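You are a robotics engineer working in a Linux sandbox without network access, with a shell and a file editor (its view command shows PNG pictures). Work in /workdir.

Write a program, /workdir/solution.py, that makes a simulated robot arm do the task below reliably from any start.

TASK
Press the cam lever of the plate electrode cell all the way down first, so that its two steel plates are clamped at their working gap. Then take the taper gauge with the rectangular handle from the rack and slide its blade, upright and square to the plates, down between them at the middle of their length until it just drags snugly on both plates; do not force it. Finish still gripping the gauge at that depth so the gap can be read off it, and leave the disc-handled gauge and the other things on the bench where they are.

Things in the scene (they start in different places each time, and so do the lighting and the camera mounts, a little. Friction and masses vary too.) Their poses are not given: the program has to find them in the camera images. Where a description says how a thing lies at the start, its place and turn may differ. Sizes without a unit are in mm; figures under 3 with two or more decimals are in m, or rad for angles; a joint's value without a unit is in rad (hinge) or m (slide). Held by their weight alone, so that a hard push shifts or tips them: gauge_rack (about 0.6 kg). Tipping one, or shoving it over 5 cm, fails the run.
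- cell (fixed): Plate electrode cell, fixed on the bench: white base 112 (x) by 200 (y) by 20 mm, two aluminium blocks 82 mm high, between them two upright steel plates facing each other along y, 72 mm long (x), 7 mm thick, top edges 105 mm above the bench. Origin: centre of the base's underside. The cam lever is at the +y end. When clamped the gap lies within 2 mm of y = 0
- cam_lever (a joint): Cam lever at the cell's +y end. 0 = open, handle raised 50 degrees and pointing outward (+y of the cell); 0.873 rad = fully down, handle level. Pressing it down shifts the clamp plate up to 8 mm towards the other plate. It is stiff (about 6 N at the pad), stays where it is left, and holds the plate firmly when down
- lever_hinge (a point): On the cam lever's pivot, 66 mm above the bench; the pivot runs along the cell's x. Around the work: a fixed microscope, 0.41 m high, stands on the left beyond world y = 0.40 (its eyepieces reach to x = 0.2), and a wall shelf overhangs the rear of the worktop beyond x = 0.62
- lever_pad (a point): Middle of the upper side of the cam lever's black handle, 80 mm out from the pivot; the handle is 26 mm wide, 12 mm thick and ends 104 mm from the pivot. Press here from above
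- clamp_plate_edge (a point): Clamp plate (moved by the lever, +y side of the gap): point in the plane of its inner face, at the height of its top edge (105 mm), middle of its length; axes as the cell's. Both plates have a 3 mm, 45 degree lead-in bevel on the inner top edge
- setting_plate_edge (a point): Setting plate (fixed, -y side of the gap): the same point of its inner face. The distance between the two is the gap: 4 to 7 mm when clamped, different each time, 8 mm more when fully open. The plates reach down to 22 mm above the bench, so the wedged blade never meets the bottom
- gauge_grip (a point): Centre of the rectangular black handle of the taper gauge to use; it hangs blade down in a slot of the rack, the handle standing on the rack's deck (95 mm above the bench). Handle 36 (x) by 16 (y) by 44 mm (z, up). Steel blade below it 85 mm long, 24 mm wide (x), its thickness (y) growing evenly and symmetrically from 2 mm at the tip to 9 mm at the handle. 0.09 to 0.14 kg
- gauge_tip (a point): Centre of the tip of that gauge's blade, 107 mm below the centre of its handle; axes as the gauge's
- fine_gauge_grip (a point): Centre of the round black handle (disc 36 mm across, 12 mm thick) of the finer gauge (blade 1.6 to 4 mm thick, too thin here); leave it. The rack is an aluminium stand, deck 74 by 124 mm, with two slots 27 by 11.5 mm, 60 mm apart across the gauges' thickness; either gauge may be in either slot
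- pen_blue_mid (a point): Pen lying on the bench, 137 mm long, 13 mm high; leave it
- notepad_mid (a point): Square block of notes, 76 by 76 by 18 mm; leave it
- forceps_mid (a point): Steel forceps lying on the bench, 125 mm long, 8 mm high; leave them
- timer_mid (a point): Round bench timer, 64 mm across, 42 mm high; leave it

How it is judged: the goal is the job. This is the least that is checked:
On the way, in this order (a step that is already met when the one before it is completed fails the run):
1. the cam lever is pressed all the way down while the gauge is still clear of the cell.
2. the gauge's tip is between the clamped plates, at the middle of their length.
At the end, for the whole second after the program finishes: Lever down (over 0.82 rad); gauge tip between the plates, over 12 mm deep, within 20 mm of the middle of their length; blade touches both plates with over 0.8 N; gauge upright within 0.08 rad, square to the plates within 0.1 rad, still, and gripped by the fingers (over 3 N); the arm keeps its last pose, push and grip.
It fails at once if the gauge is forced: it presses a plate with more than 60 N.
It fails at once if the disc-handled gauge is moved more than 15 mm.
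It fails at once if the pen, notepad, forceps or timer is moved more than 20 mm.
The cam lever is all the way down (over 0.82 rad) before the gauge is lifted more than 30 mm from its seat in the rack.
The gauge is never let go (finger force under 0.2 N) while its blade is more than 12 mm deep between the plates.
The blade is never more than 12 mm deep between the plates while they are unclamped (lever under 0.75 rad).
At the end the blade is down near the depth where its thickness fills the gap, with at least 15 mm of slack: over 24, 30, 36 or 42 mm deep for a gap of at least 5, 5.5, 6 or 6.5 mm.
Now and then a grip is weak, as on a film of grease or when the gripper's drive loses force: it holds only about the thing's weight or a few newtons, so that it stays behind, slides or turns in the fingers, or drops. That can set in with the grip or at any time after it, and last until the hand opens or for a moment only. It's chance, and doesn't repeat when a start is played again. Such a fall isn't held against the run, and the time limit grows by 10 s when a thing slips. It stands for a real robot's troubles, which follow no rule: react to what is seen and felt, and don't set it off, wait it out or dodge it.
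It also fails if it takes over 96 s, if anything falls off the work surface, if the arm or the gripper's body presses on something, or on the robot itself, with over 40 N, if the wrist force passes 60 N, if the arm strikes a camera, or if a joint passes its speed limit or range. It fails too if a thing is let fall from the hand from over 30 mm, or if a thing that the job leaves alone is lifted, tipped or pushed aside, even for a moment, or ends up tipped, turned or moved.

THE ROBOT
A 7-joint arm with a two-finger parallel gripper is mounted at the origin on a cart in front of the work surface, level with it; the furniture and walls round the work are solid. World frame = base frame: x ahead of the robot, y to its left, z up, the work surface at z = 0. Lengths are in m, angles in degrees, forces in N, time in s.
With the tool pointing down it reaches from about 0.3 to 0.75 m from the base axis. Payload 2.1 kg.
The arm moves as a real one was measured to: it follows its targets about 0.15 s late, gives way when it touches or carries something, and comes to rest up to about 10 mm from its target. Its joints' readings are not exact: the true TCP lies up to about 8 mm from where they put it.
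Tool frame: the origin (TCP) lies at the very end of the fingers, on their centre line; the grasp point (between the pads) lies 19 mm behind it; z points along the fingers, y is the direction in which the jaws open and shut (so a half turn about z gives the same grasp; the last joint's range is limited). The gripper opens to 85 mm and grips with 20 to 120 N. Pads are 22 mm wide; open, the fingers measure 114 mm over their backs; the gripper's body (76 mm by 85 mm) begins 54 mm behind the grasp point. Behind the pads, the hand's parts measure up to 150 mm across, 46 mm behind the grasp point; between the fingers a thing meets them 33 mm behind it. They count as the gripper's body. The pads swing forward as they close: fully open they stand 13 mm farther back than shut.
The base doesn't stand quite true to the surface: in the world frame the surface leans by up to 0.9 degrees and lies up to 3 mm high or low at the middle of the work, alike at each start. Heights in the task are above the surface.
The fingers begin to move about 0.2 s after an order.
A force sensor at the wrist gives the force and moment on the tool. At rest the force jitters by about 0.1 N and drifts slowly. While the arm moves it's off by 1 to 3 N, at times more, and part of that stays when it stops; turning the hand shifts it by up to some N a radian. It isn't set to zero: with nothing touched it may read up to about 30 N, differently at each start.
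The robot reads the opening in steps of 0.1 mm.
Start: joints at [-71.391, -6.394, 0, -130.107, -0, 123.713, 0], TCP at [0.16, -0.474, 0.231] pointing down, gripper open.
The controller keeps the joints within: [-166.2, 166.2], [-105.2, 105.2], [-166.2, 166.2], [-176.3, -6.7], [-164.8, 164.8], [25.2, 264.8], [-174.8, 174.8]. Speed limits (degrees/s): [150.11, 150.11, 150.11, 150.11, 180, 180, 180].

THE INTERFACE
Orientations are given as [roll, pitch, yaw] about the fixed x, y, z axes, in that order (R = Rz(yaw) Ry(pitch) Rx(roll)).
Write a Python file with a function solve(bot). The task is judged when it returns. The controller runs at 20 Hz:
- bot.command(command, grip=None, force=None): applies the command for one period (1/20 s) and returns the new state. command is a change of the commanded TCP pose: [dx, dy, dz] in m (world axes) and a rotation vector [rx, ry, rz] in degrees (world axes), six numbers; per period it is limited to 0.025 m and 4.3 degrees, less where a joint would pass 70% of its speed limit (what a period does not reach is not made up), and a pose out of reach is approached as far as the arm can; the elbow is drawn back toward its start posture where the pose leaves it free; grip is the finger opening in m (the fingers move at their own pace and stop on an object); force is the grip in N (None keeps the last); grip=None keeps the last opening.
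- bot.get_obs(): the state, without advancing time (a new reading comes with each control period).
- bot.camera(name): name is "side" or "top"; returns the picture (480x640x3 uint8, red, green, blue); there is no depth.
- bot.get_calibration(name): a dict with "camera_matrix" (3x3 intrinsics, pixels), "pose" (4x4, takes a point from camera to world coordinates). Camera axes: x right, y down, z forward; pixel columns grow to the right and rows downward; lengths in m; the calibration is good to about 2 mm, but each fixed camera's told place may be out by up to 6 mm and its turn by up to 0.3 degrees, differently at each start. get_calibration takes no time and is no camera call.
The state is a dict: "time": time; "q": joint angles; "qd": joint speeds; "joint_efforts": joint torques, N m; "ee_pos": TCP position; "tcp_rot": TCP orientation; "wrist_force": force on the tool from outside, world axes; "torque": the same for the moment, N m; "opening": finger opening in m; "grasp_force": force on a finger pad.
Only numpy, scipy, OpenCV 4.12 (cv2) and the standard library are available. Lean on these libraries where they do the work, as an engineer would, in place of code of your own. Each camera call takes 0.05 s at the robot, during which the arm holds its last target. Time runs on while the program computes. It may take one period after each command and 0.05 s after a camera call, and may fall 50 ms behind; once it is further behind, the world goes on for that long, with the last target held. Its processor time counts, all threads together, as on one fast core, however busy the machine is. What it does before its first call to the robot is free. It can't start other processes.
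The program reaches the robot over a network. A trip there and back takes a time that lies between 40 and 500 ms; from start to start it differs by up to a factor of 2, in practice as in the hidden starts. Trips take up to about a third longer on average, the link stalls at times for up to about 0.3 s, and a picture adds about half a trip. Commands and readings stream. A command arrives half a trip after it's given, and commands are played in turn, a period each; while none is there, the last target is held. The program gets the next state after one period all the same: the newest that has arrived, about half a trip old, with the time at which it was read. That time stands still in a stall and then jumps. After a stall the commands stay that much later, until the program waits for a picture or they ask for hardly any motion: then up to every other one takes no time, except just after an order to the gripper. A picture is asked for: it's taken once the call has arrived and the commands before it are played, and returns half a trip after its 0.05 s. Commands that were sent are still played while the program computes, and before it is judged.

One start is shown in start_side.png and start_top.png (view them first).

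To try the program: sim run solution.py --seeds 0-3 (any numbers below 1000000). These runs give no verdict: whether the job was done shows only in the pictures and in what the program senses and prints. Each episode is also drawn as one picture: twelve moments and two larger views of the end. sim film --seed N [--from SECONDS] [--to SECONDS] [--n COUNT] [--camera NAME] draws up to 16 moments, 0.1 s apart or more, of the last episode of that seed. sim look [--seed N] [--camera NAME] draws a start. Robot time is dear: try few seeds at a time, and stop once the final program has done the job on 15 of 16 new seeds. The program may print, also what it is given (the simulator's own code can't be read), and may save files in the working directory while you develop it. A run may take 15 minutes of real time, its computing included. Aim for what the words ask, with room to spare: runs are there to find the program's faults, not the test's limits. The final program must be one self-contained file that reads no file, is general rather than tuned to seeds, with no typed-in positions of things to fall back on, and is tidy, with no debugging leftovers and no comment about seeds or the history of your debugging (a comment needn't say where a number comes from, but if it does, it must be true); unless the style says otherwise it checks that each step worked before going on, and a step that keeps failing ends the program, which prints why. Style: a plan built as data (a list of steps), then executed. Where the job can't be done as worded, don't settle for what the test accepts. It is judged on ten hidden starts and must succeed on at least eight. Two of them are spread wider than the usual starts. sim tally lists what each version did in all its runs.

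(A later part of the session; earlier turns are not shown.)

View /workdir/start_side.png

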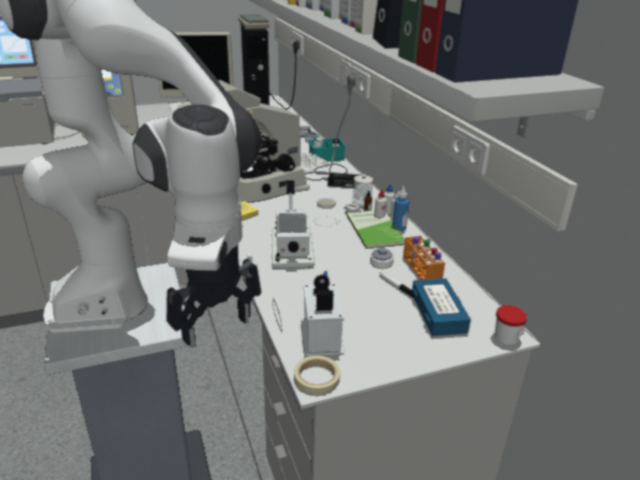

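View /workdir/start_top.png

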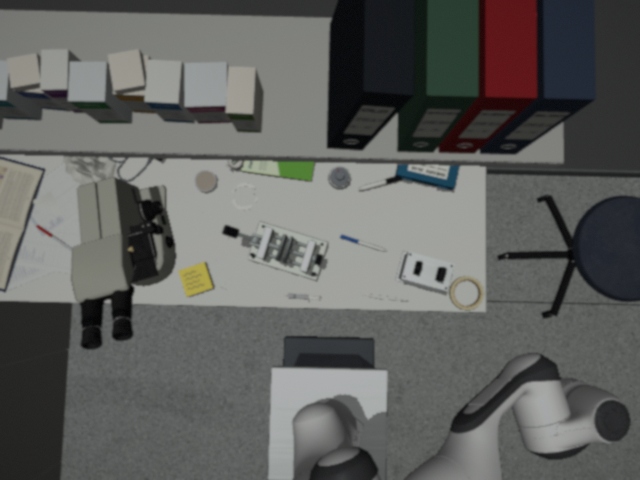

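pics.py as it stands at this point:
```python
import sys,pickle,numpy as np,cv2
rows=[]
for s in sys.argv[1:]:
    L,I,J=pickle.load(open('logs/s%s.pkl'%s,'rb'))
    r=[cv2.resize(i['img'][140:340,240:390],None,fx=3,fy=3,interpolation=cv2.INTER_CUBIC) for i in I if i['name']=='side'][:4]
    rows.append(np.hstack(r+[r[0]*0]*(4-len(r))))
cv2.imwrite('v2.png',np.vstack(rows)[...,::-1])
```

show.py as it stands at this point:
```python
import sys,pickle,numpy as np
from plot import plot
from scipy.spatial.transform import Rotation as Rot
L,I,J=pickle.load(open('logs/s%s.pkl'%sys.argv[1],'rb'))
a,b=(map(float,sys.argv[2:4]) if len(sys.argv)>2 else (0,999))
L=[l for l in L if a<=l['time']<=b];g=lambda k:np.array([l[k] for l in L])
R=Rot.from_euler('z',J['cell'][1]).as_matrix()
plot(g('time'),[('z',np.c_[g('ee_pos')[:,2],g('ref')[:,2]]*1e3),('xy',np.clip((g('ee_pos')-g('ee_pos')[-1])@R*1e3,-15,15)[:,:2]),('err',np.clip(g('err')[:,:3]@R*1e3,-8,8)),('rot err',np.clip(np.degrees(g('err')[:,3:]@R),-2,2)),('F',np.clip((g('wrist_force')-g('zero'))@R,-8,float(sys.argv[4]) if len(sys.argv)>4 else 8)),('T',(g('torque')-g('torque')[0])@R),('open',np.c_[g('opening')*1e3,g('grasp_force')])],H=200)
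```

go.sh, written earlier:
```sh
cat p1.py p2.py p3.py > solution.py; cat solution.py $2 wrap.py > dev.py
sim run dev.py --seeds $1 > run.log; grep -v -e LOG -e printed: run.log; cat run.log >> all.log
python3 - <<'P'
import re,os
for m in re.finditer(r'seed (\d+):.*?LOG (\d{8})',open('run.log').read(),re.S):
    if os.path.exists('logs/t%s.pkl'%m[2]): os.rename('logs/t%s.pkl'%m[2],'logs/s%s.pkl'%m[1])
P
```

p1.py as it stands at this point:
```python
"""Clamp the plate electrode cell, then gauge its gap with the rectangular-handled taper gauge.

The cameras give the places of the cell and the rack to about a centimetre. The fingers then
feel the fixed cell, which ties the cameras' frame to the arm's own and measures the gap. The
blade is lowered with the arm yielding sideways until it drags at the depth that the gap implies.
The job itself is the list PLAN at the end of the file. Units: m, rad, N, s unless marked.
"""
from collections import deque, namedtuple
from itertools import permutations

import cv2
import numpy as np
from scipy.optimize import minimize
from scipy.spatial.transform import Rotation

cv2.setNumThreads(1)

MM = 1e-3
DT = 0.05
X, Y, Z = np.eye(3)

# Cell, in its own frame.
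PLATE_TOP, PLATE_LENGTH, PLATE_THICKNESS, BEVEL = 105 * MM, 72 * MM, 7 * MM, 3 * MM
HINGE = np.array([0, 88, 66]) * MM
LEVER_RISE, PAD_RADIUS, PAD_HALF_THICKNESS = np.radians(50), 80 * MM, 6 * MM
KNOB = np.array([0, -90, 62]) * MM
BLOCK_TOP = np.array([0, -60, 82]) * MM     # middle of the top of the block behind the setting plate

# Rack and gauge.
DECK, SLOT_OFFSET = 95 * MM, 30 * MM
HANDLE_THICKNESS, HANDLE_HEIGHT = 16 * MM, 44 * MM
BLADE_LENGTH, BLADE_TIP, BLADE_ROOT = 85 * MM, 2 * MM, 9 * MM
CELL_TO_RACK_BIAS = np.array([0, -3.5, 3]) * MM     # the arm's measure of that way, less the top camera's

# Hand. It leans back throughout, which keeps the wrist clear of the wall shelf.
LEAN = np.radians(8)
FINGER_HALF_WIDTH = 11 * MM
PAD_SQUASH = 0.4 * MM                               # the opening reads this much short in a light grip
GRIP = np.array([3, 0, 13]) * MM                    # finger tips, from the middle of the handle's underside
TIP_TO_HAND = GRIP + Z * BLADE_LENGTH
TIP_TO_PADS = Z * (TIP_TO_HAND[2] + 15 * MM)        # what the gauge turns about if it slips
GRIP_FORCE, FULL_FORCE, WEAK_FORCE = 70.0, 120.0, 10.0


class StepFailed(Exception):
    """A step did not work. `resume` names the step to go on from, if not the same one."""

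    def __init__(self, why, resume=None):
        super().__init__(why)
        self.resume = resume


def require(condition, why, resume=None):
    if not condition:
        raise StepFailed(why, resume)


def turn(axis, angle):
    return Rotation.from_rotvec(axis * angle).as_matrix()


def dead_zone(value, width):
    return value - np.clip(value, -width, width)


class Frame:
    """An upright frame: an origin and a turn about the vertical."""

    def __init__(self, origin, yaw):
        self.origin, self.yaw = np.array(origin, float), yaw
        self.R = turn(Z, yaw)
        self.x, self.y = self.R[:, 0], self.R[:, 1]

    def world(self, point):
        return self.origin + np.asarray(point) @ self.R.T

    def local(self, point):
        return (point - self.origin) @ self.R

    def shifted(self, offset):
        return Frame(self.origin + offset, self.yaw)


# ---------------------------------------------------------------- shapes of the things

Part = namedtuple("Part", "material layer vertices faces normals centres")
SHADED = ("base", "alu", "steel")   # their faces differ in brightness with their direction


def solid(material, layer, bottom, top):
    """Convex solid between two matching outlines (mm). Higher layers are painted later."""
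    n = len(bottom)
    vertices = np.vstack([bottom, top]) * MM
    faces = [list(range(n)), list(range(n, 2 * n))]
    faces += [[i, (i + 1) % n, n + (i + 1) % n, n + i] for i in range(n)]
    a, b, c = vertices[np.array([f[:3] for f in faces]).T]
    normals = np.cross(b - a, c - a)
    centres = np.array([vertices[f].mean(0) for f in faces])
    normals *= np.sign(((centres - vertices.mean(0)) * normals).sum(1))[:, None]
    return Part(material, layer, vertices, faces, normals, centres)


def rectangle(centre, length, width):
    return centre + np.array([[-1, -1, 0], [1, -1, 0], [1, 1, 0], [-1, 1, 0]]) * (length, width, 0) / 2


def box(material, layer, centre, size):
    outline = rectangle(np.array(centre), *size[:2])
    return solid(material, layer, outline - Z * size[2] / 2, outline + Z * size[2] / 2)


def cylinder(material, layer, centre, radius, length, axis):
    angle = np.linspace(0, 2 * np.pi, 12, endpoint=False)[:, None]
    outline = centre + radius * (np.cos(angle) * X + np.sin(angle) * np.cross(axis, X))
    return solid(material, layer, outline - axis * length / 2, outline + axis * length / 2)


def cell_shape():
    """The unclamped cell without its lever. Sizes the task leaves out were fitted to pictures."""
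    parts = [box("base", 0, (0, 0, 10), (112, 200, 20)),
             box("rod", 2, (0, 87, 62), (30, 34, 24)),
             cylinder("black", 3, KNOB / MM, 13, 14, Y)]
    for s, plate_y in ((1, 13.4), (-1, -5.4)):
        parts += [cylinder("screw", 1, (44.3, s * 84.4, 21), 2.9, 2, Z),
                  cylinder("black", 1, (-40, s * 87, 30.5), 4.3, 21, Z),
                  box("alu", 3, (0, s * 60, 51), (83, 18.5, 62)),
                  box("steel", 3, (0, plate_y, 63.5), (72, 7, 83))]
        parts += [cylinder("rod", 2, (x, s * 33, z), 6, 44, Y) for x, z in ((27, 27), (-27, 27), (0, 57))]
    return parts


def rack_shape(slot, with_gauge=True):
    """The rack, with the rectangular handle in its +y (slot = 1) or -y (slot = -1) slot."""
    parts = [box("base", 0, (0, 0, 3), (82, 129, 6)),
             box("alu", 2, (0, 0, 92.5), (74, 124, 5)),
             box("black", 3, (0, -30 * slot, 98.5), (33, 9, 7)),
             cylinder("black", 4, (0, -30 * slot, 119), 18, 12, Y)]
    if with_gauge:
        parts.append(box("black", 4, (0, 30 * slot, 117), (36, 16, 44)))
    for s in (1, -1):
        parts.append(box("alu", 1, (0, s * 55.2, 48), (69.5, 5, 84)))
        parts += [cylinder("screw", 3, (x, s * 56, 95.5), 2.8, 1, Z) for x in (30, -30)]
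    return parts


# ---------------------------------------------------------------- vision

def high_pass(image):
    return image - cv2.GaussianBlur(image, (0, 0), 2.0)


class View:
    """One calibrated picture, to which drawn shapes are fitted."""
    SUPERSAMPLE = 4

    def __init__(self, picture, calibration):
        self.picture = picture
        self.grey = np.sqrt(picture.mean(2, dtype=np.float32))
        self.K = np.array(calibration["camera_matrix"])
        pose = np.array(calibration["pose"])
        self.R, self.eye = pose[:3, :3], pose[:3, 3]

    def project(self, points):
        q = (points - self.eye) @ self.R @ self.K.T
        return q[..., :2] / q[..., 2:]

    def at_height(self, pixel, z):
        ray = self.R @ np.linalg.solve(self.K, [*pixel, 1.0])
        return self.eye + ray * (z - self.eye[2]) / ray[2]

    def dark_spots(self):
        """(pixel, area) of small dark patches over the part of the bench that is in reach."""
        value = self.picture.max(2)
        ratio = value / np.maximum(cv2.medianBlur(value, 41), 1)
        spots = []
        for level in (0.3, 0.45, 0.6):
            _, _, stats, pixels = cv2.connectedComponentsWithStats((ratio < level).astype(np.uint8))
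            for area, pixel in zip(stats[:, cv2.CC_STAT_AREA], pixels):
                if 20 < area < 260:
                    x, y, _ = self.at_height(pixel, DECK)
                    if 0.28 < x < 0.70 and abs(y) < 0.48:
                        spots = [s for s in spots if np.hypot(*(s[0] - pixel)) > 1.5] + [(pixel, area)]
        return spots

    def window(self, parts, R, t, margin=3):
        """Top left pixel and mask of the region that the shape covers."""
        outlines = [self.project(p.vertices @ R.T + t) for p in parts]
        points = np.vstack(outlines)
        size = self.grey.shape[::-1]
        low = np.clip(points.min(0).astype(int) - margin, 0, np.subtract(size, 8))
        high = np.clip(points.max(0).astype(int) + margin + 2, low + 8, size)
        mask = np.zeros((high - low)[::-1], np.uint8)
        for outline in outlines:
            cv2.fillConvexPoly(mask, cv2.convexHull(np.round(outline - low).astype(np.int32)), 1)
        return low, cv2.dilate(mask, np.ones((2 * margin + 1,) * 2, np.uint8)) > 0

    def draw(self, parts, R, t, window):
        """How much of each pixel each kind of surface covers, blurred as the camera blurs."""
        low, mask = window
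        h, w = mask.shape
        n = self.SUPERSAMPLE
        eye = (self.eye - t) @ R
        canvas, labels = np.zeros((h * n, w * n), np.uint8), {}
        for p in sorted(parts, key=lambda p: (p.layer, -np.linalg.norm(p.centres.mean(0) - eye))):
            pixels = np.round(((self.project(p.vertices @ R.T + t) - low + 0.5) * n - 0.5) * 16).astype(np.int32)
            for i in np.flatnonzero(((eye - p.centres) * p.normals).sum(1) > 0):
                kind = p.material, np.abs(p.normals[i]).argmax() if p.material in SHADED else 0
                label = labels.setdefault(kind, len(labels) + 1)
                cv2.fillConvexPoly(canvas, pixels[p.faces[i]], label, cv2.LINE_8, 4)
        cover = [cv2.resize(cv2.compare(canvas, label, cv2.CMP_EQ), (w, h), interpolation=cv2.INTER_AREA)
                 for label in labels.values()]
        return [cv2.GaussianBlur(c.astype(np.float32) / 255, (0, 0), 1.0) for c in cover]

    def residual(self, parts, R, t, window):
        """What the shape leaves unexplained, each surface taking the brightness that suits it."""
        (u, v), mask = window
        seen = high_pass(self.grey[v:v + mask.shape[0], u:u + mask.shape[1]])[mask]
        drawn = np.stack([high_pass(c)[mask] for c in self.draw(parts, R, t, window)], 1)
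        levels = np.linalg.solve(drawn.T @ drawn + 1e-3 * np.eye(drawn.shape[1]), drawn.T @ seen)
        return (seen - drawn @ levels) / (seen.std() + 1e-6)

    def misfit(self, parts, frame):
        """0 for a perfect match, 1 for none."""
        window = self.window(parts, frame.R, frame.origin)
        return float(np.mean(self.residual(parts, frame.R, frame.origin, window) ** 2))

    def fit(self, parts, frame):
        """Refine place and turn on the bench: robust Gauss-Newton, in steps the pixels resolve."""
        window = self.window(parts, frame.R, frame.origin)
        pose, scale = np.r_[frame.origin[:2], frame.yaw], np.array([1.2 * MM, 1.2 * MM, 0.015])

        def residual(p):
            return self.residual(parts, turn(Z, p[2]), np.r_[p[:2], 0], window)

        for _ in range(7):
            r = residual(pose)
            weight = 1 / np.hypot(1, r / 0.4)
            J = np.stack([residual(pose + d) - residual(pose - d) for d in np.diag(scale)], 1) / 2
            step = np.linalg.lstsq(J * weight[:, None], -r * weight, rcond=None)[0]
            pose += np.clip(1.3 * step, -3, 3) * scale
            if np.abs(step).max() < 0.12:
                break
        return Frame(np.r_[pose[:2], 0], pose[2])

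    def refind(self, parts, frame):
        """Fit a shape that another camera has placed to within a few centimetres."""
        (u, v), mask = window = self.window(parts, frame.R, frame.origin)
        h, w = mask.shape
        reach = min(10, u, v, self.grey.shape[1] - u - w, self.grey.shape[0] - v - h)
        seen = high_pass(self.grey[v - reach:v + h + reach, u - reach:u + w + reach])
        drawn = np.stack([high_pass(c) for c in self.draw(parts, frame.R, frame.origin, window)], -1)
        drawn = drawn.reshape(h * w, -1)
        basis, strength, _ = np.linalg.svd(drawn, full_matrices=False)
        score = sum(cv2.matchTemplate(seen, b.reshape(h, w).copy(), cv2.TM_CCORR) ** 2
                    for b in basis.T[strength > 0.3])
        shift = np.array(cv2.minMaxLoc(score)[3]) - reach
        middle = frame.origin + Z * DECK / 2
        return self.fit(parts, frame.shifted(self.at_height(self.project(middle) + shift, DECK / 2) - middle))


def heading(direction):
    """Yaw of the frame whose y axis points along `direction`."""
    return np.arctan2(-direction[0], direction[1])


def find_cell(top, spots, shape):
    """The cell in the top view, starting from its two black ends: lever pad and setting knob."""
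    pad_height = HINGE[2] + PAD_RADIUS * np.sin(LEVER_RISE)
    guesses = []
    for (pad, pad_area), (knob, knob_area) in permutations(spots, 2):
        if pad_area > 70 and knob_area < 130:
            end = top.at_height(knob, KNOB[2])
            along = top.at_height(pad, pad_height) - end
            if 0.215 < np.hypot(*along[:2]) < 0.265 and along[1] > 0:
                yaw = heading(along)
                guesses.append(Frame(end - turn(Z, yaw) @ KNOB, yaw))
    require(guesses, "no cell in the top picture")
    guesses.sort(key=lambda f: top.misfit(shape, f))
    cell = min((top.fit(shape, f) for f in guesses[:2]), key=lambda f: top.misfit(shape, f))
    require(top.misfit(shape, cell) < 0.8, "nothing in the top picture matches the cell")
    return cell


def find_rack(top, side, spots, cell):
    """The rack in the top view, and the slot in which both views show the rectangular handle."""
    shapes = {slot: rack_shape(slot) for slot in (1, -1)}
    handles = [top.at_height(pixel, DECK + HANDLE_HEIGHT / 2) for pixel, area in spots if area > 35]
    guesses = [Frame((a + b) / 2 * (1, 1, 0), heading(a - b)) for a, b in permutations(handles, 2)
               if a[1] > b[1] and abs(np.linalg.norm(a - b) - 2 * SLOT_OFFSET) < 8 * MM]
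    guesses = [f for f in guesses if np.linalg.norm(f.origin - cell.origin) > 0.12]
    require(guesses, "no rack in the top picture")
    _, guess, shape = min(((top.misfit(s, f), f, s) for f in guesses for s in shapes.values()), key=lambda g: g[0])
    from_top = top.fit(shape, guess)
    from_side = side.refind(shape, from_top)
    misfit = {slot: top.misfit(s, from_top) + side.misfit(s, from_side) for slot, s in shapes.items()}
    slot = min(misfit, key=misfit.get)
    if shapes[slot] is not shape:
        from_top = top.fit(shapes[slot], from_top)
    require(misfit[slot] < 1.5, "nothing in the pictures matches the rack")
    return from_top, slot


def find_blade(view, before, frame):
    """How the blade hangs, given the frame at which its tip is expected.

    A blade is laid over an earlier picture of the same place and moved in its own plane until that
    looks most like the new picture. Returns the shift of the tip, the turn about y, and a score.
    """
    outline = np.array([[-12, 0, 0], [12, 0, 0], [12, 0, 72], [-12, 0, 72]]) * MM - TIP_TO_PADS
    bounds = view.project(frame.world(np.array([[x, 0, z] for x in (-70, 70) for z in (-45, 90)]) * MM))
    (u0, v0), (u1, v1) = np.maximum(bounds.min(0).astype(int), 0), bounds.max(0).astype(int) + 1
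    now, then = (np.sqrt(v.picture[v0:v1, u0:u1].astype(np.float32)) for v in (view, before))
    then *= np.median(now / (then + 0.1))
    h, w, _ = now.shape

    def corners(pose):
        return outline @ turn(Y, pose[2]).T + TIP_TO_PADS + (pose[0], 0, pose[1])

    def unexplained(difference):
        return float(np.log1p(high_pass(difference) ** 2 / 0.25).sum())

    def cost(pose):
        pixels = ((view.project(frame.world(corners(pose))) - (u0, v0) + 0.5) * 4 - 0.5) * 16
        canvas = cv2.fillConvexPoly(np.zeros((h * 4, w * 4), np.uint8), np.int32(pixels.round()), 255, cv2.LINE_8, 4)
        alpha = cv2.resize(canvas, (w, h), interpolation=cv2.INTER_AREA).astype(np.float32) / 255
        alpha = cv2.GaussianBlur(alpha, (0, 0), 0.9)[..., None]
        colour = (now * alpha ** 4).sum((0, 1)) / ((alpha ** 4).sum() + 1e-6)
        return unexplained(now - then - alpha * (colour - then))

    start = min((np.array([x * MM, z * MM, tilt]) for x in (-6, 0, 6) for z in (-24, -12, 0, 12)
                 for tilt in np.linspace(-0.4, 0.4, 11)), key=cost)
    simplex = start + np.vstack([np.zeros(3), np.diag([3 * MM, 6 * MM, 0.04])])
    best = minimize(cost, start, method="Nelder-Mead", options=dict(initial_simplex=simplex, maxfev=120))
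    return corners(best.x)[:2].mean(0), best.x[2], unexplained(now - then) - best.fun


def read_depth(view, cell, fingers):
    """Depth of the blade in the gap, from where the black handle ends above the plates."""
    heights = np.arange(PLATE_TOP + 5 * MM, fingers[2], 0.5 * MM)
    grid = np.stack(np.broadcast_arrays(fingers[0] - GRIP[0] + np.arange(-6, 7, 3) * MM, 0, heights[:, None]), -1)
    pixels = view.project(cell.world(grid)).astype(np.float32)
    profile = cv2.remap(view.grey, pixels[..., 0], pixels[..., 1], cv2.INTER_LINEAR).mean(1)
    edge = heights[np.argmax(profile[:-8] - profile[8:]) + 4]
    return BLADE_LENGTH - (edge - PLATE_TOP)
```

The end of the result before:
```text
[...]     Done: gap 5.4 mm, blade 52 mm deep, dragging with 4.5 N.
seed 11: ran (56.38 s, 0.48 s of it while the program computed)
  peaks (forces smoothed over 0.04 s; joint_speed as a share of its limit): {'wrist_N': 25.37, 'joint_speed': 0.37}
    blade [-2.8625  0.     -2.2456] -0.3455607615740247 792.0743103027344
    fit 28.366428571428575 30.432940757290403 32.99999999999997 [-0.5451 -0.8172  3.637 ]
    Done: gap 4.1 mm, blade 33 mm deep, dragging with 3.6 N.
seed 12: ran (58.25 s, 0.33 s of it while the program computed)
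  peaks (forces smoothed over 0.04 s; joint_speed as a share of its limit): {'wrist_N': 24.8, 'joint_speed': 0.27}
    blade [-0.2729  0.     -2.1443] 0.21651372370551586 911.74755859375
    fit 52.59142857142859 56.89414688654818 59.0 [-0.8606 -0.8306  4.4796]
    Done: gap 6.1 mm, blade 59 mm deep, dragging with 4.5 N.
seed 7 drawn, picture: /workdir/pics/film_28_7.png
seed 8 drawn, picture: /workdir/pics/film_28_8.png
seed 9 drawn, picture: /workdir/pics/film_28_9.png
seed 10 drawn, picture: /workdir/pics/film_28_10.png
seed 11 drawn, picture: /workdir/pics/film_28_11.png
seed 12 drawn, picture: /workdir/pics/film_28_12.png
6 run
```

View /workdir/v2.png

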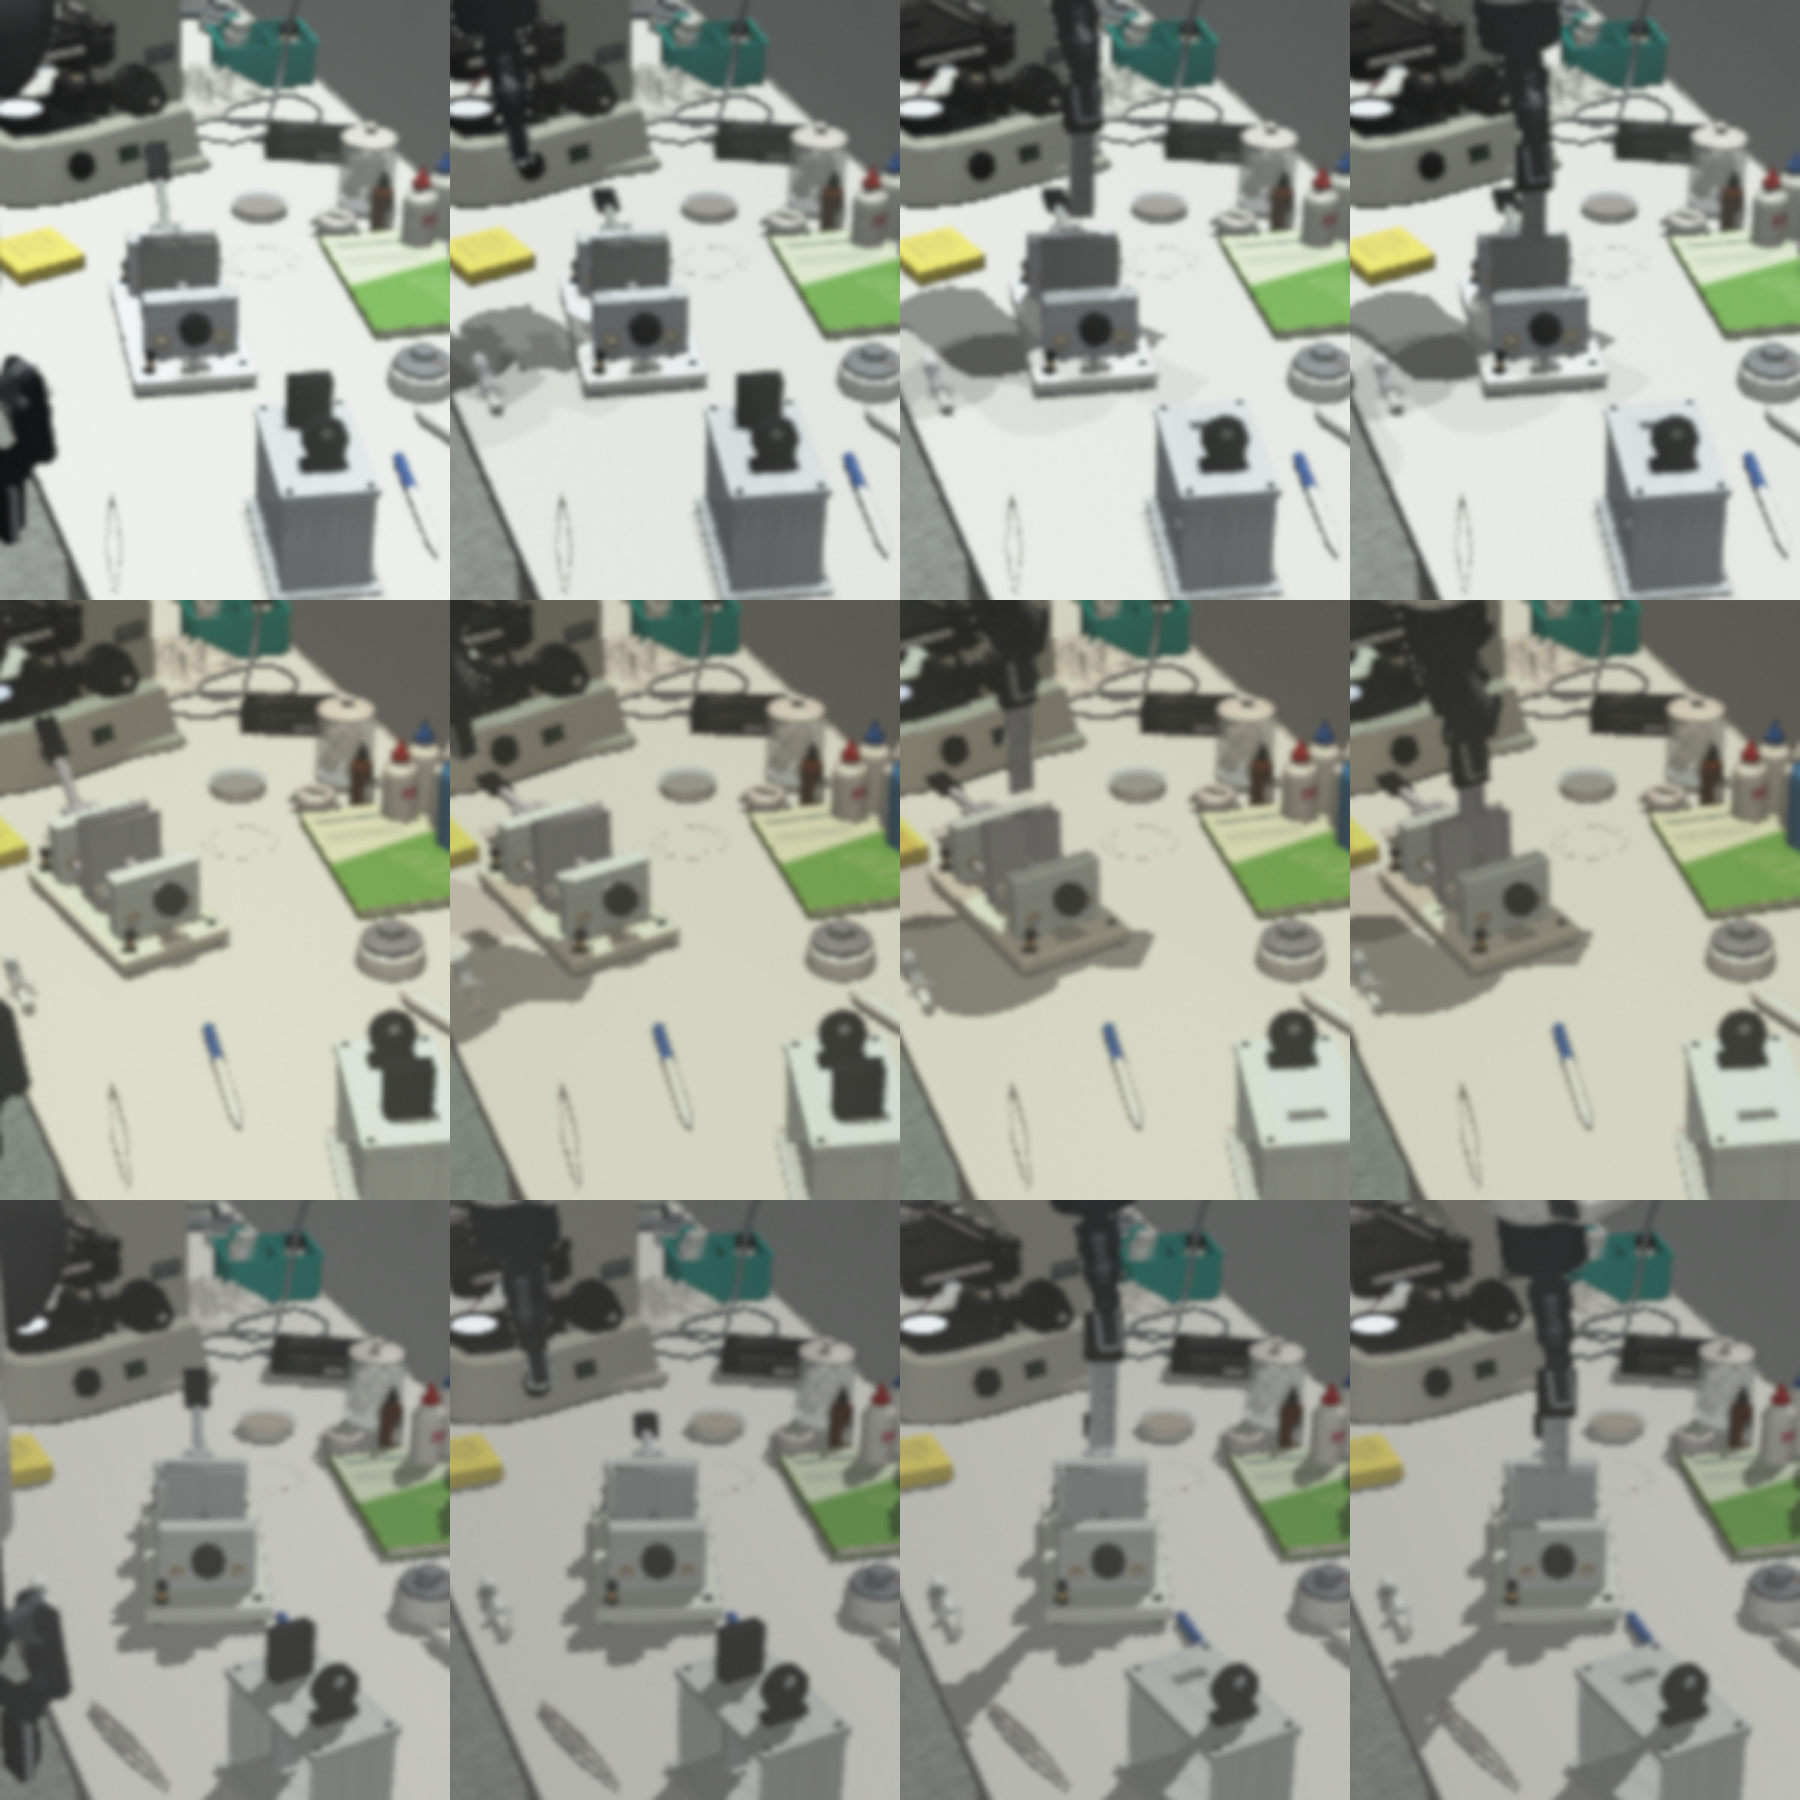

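```bash
cd /workdir; sed -i 's/np.arange(-6, 7, 3) \* MM, 0, heights\[:, None\]), -1)/np.arange(-6, 7, 3) * MM,\n                                        -HANDLE_THICKNESS \/ 2, heights[:, None]), -1)/' p1.py
cat > inj_base.py <<'E'

_S=dict(step=None,k=0,n={},weak=False,fake=0)
def _w(st):
    def f(job):
        _S['step']=st.name;_S['k']=0;_S['n'][st.name]=_S['n'].get(st.name,0)+1;print('>',st.name,'%.1f'%job.arm.state['time']);st.action(job)
    return st._replace(action=f)
PLAN=[_w(s) for s in PLAN]
class _Inj:
    def __init__(s,b):s.b=b
    def __getattr__(s,n):return getattr(s.b,n)
    def command(s,c,grip=None,force=None):
        S=_S;S['k']+=1;at=lambda n,k,i=1:S['step']==n and S['k']==k and S['n'][n]==i
        if grip is not None and grip>.02:S['weak']=False
        for kind,n,k,i,dur in FAULTS:
            if at(n,k,i):
                print('INJECT',kind)
                if kind=='weak':S['weak']=True
                else: grip=.0168;S['fake']=dur+14;S['close']=dur+1
        if S.get('close'):
            S['close']-=1
            if not S['close']:grip=0.
        o=dict(s.b.command(c,grip=grip,force=force))
        if S['fake']:S['fake']-=1;o['grasp_force']=70.
        if S['weak']:o['grasp_force']=min(o['grasp_force'],1.5)
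        return o
_s0=solve
def solve(bot):_s0(_Inj(bot))
E
t(){ (cat inj_base.py; echo "FAULTS=$2") > inj.py; bash go.sh $1 inj.py; }
t 20 "[('open','lift gauge',2,1,36),('weak','carry gauge',20,1,0)]"
t 12 "[('weak','lift gauge',30,1,0),('open','insert blade',48,1,6)]"
t 21 "[('open','carry gauge',55,1,1)]"
```

```text
seed 20: ran (82.25 s, 0.33 s of it while the program computed)
  peaks (forces smoothed over 0.04 s; joint_speed as a share of its limit): {'wrist_N': 23.2, 'joint_speed': 0.28}
    > survey 0.0
    > press lever 0.0
    > feel plates 12.3
    > feel plate ends 18.7
    > grip gauge 24.8
    > lift gauge 36.4
    INJECT open
    38.9 s, lift gauge: the gauge stayed behind in the rack.
    > grip gauge 38.9
    > lift gauge 47.3
    > carry gauge 52.0
    INJECT weak
    > inspect gauge 54.7
    blade [ 8.6015  0.     16.0886] -3.8667022656785486 262.392578125
    56.6 s, inspect gauge: the grip is weak.
    > regrip on block 56.6
    > insert blade 70.5
    > confirm fit 80.0
    fit 59.051428571428595 63.75332272291141 62.5 [-0.6665 -0.4438  3.6937]
    Done: gap 6.6 mm, blade 62 mm deep, dragging with 3.7 N.
seed 20 drawn, picture: /workdir/pics/film_29_20.png
1 run
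seed 12: ran (73.16 s, 0.31 s of it while the program computed)
  peaks (forces smoothed over 0.04 s; joint_speed as a share of its limit): {'wrist_N': 24.39, 'joint_speed': 0.27}
    > survey 0.0
    > press lever 0.0
    > feel plates 12.7
    > feel plate ends 18.7
    > grip gauge 24.8
    > lift gauge 36.2
    INJECT weak
    39.8 s, lift gauge: the grip went weak, so the gauge was set back.
    > grip gauge 39.8
    > lift gauge 46.8
    > carry gauge 51.5
    > inspect gauge 54.5
    blade [-1.7064  0.     -1.8044] 0.938324213098281 925.072998046875
    > insert blade 56.2
    INJECT open
    60.3 s, insert blade: the gauge slid out of the fingers.
    > regrip in gap 60.3
    > confirm fit 70.9
    fit 52.59142857142859 52.57389095274055 57.99999999999999 [-2.0768 -0.6877  6.4952]
    Done: gap 6.1 mm, blade 58 mm deep, dragging with 6.5 N.
seed 12 drawn, picture: /workdir/pics/film_30_12.png
1 run
seed 21: ran (66.71 s, 0.45 s of it while the program computed)
  peaks (forces smoothed over 0.04 s; joint_speed as a share of its limit): {'wrist_N': 24.56, 'joint_speed': 0.41}
    > survey 0.0
    > press lever 0.0
    > feel plates 12.4
    > feel plate ends 18.4
    > grip gauge 24.4
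    > lift gauge 35.8
    > carry gauge 40.5
    > inspect gauge 43.1
    blade [-3.7963  0.     -2.06  ] 4.1285180565413215 1100.3507080078125
    45.2 s, inspect gauge: the gauge has moved in the fingers.
    > regrip on block 45.2
    > insert blade 57.3
    > confirm fit 64.3
    fit 25.136428571428592 30.6664112433573 29.49999999999997 [-0.5595 -0.6924  3.7941]
    Done: gap 3.8 mm, blade 29 mm deep, dragging with 3.8 N.
seed 21 drawn, picture: /workdir/pics/film_31_21.png
1 run
```

```bash
cd /workdir; python3 pics.py 20 21 12
```

View /workdir/v2.png

```bash
cd /workdir; python3 show.py 20 54 82; sim tally | tail -5
```

View /workdir/v.png

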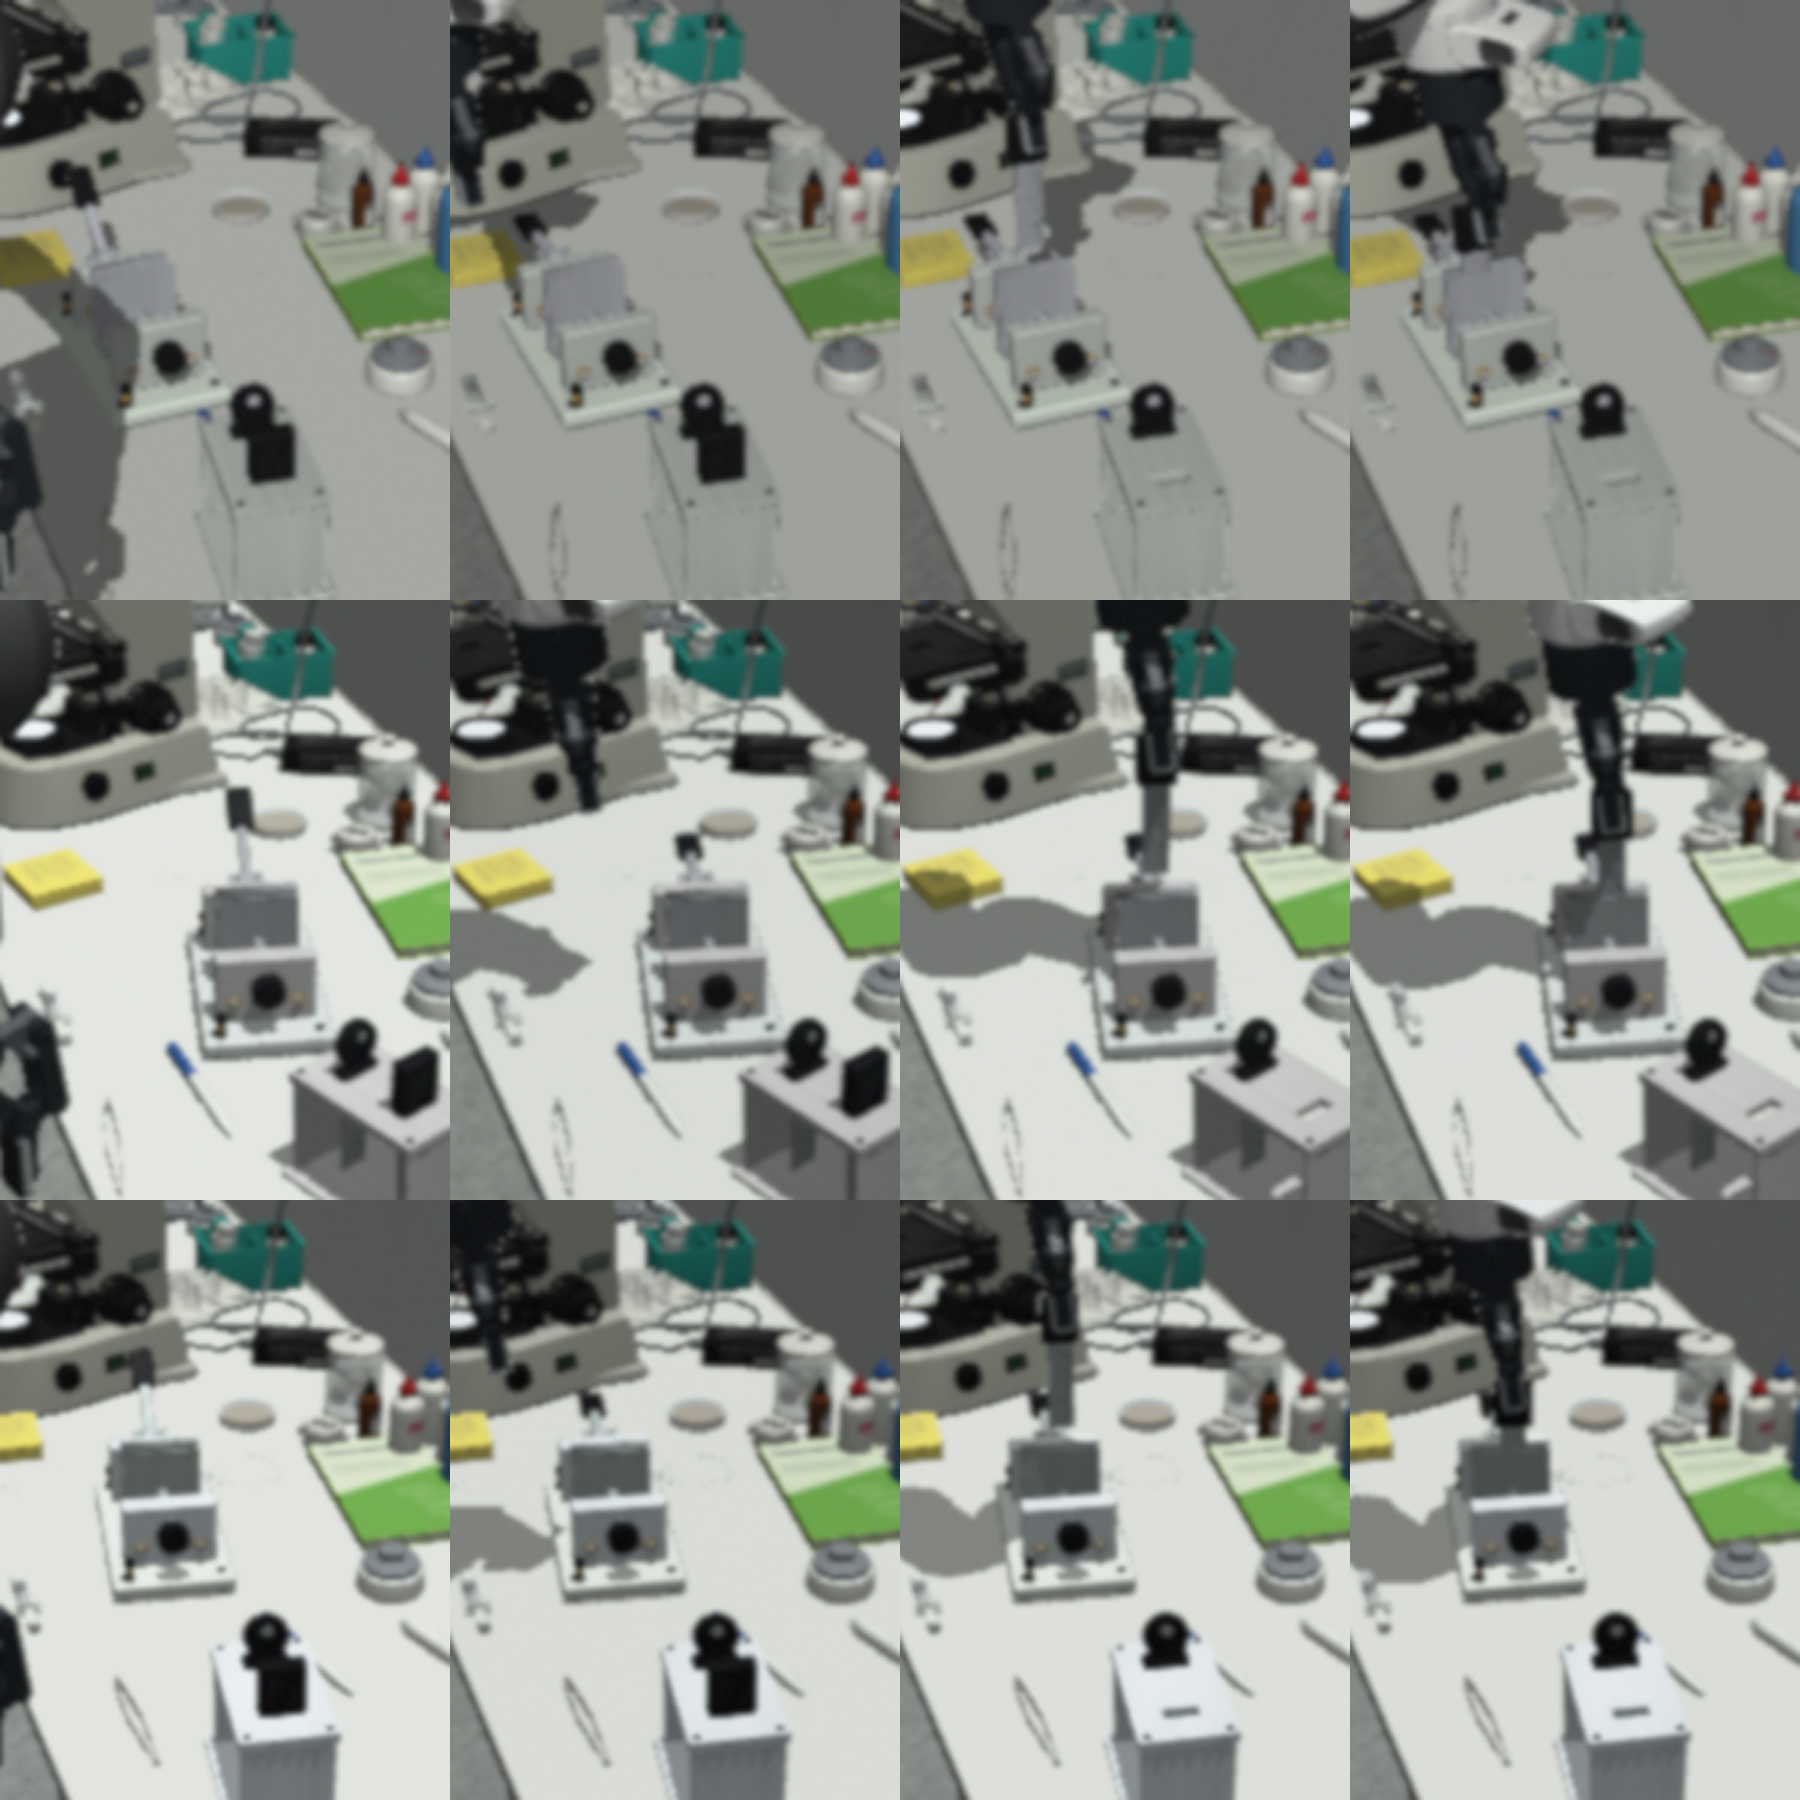

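```text
version 6, dev.py: 6 runs, on seeds 7-12; peak wrist force 28 N, highest fall 0 mm, largest shift of a thing to be left alone 1 mm
version 7, dev.py: 1 runs, on seeds 20; peak wrist force 23 N, highest fall 0 mm, largest shift of a thing to be left alone 0 mm
version 8, dev.py: 1 runs, on seeds 12; peak wrist force 24 N, highest fall 38 mm, largest shift of a thing to be left alone 0 mm
version 9, dev.py: 1 runs, on seeds 21; peak wrist force 25 N, highest fall 0 mm, largest shift of a thing to be left alone 0 mm
The program as it stands hasn't run.
```

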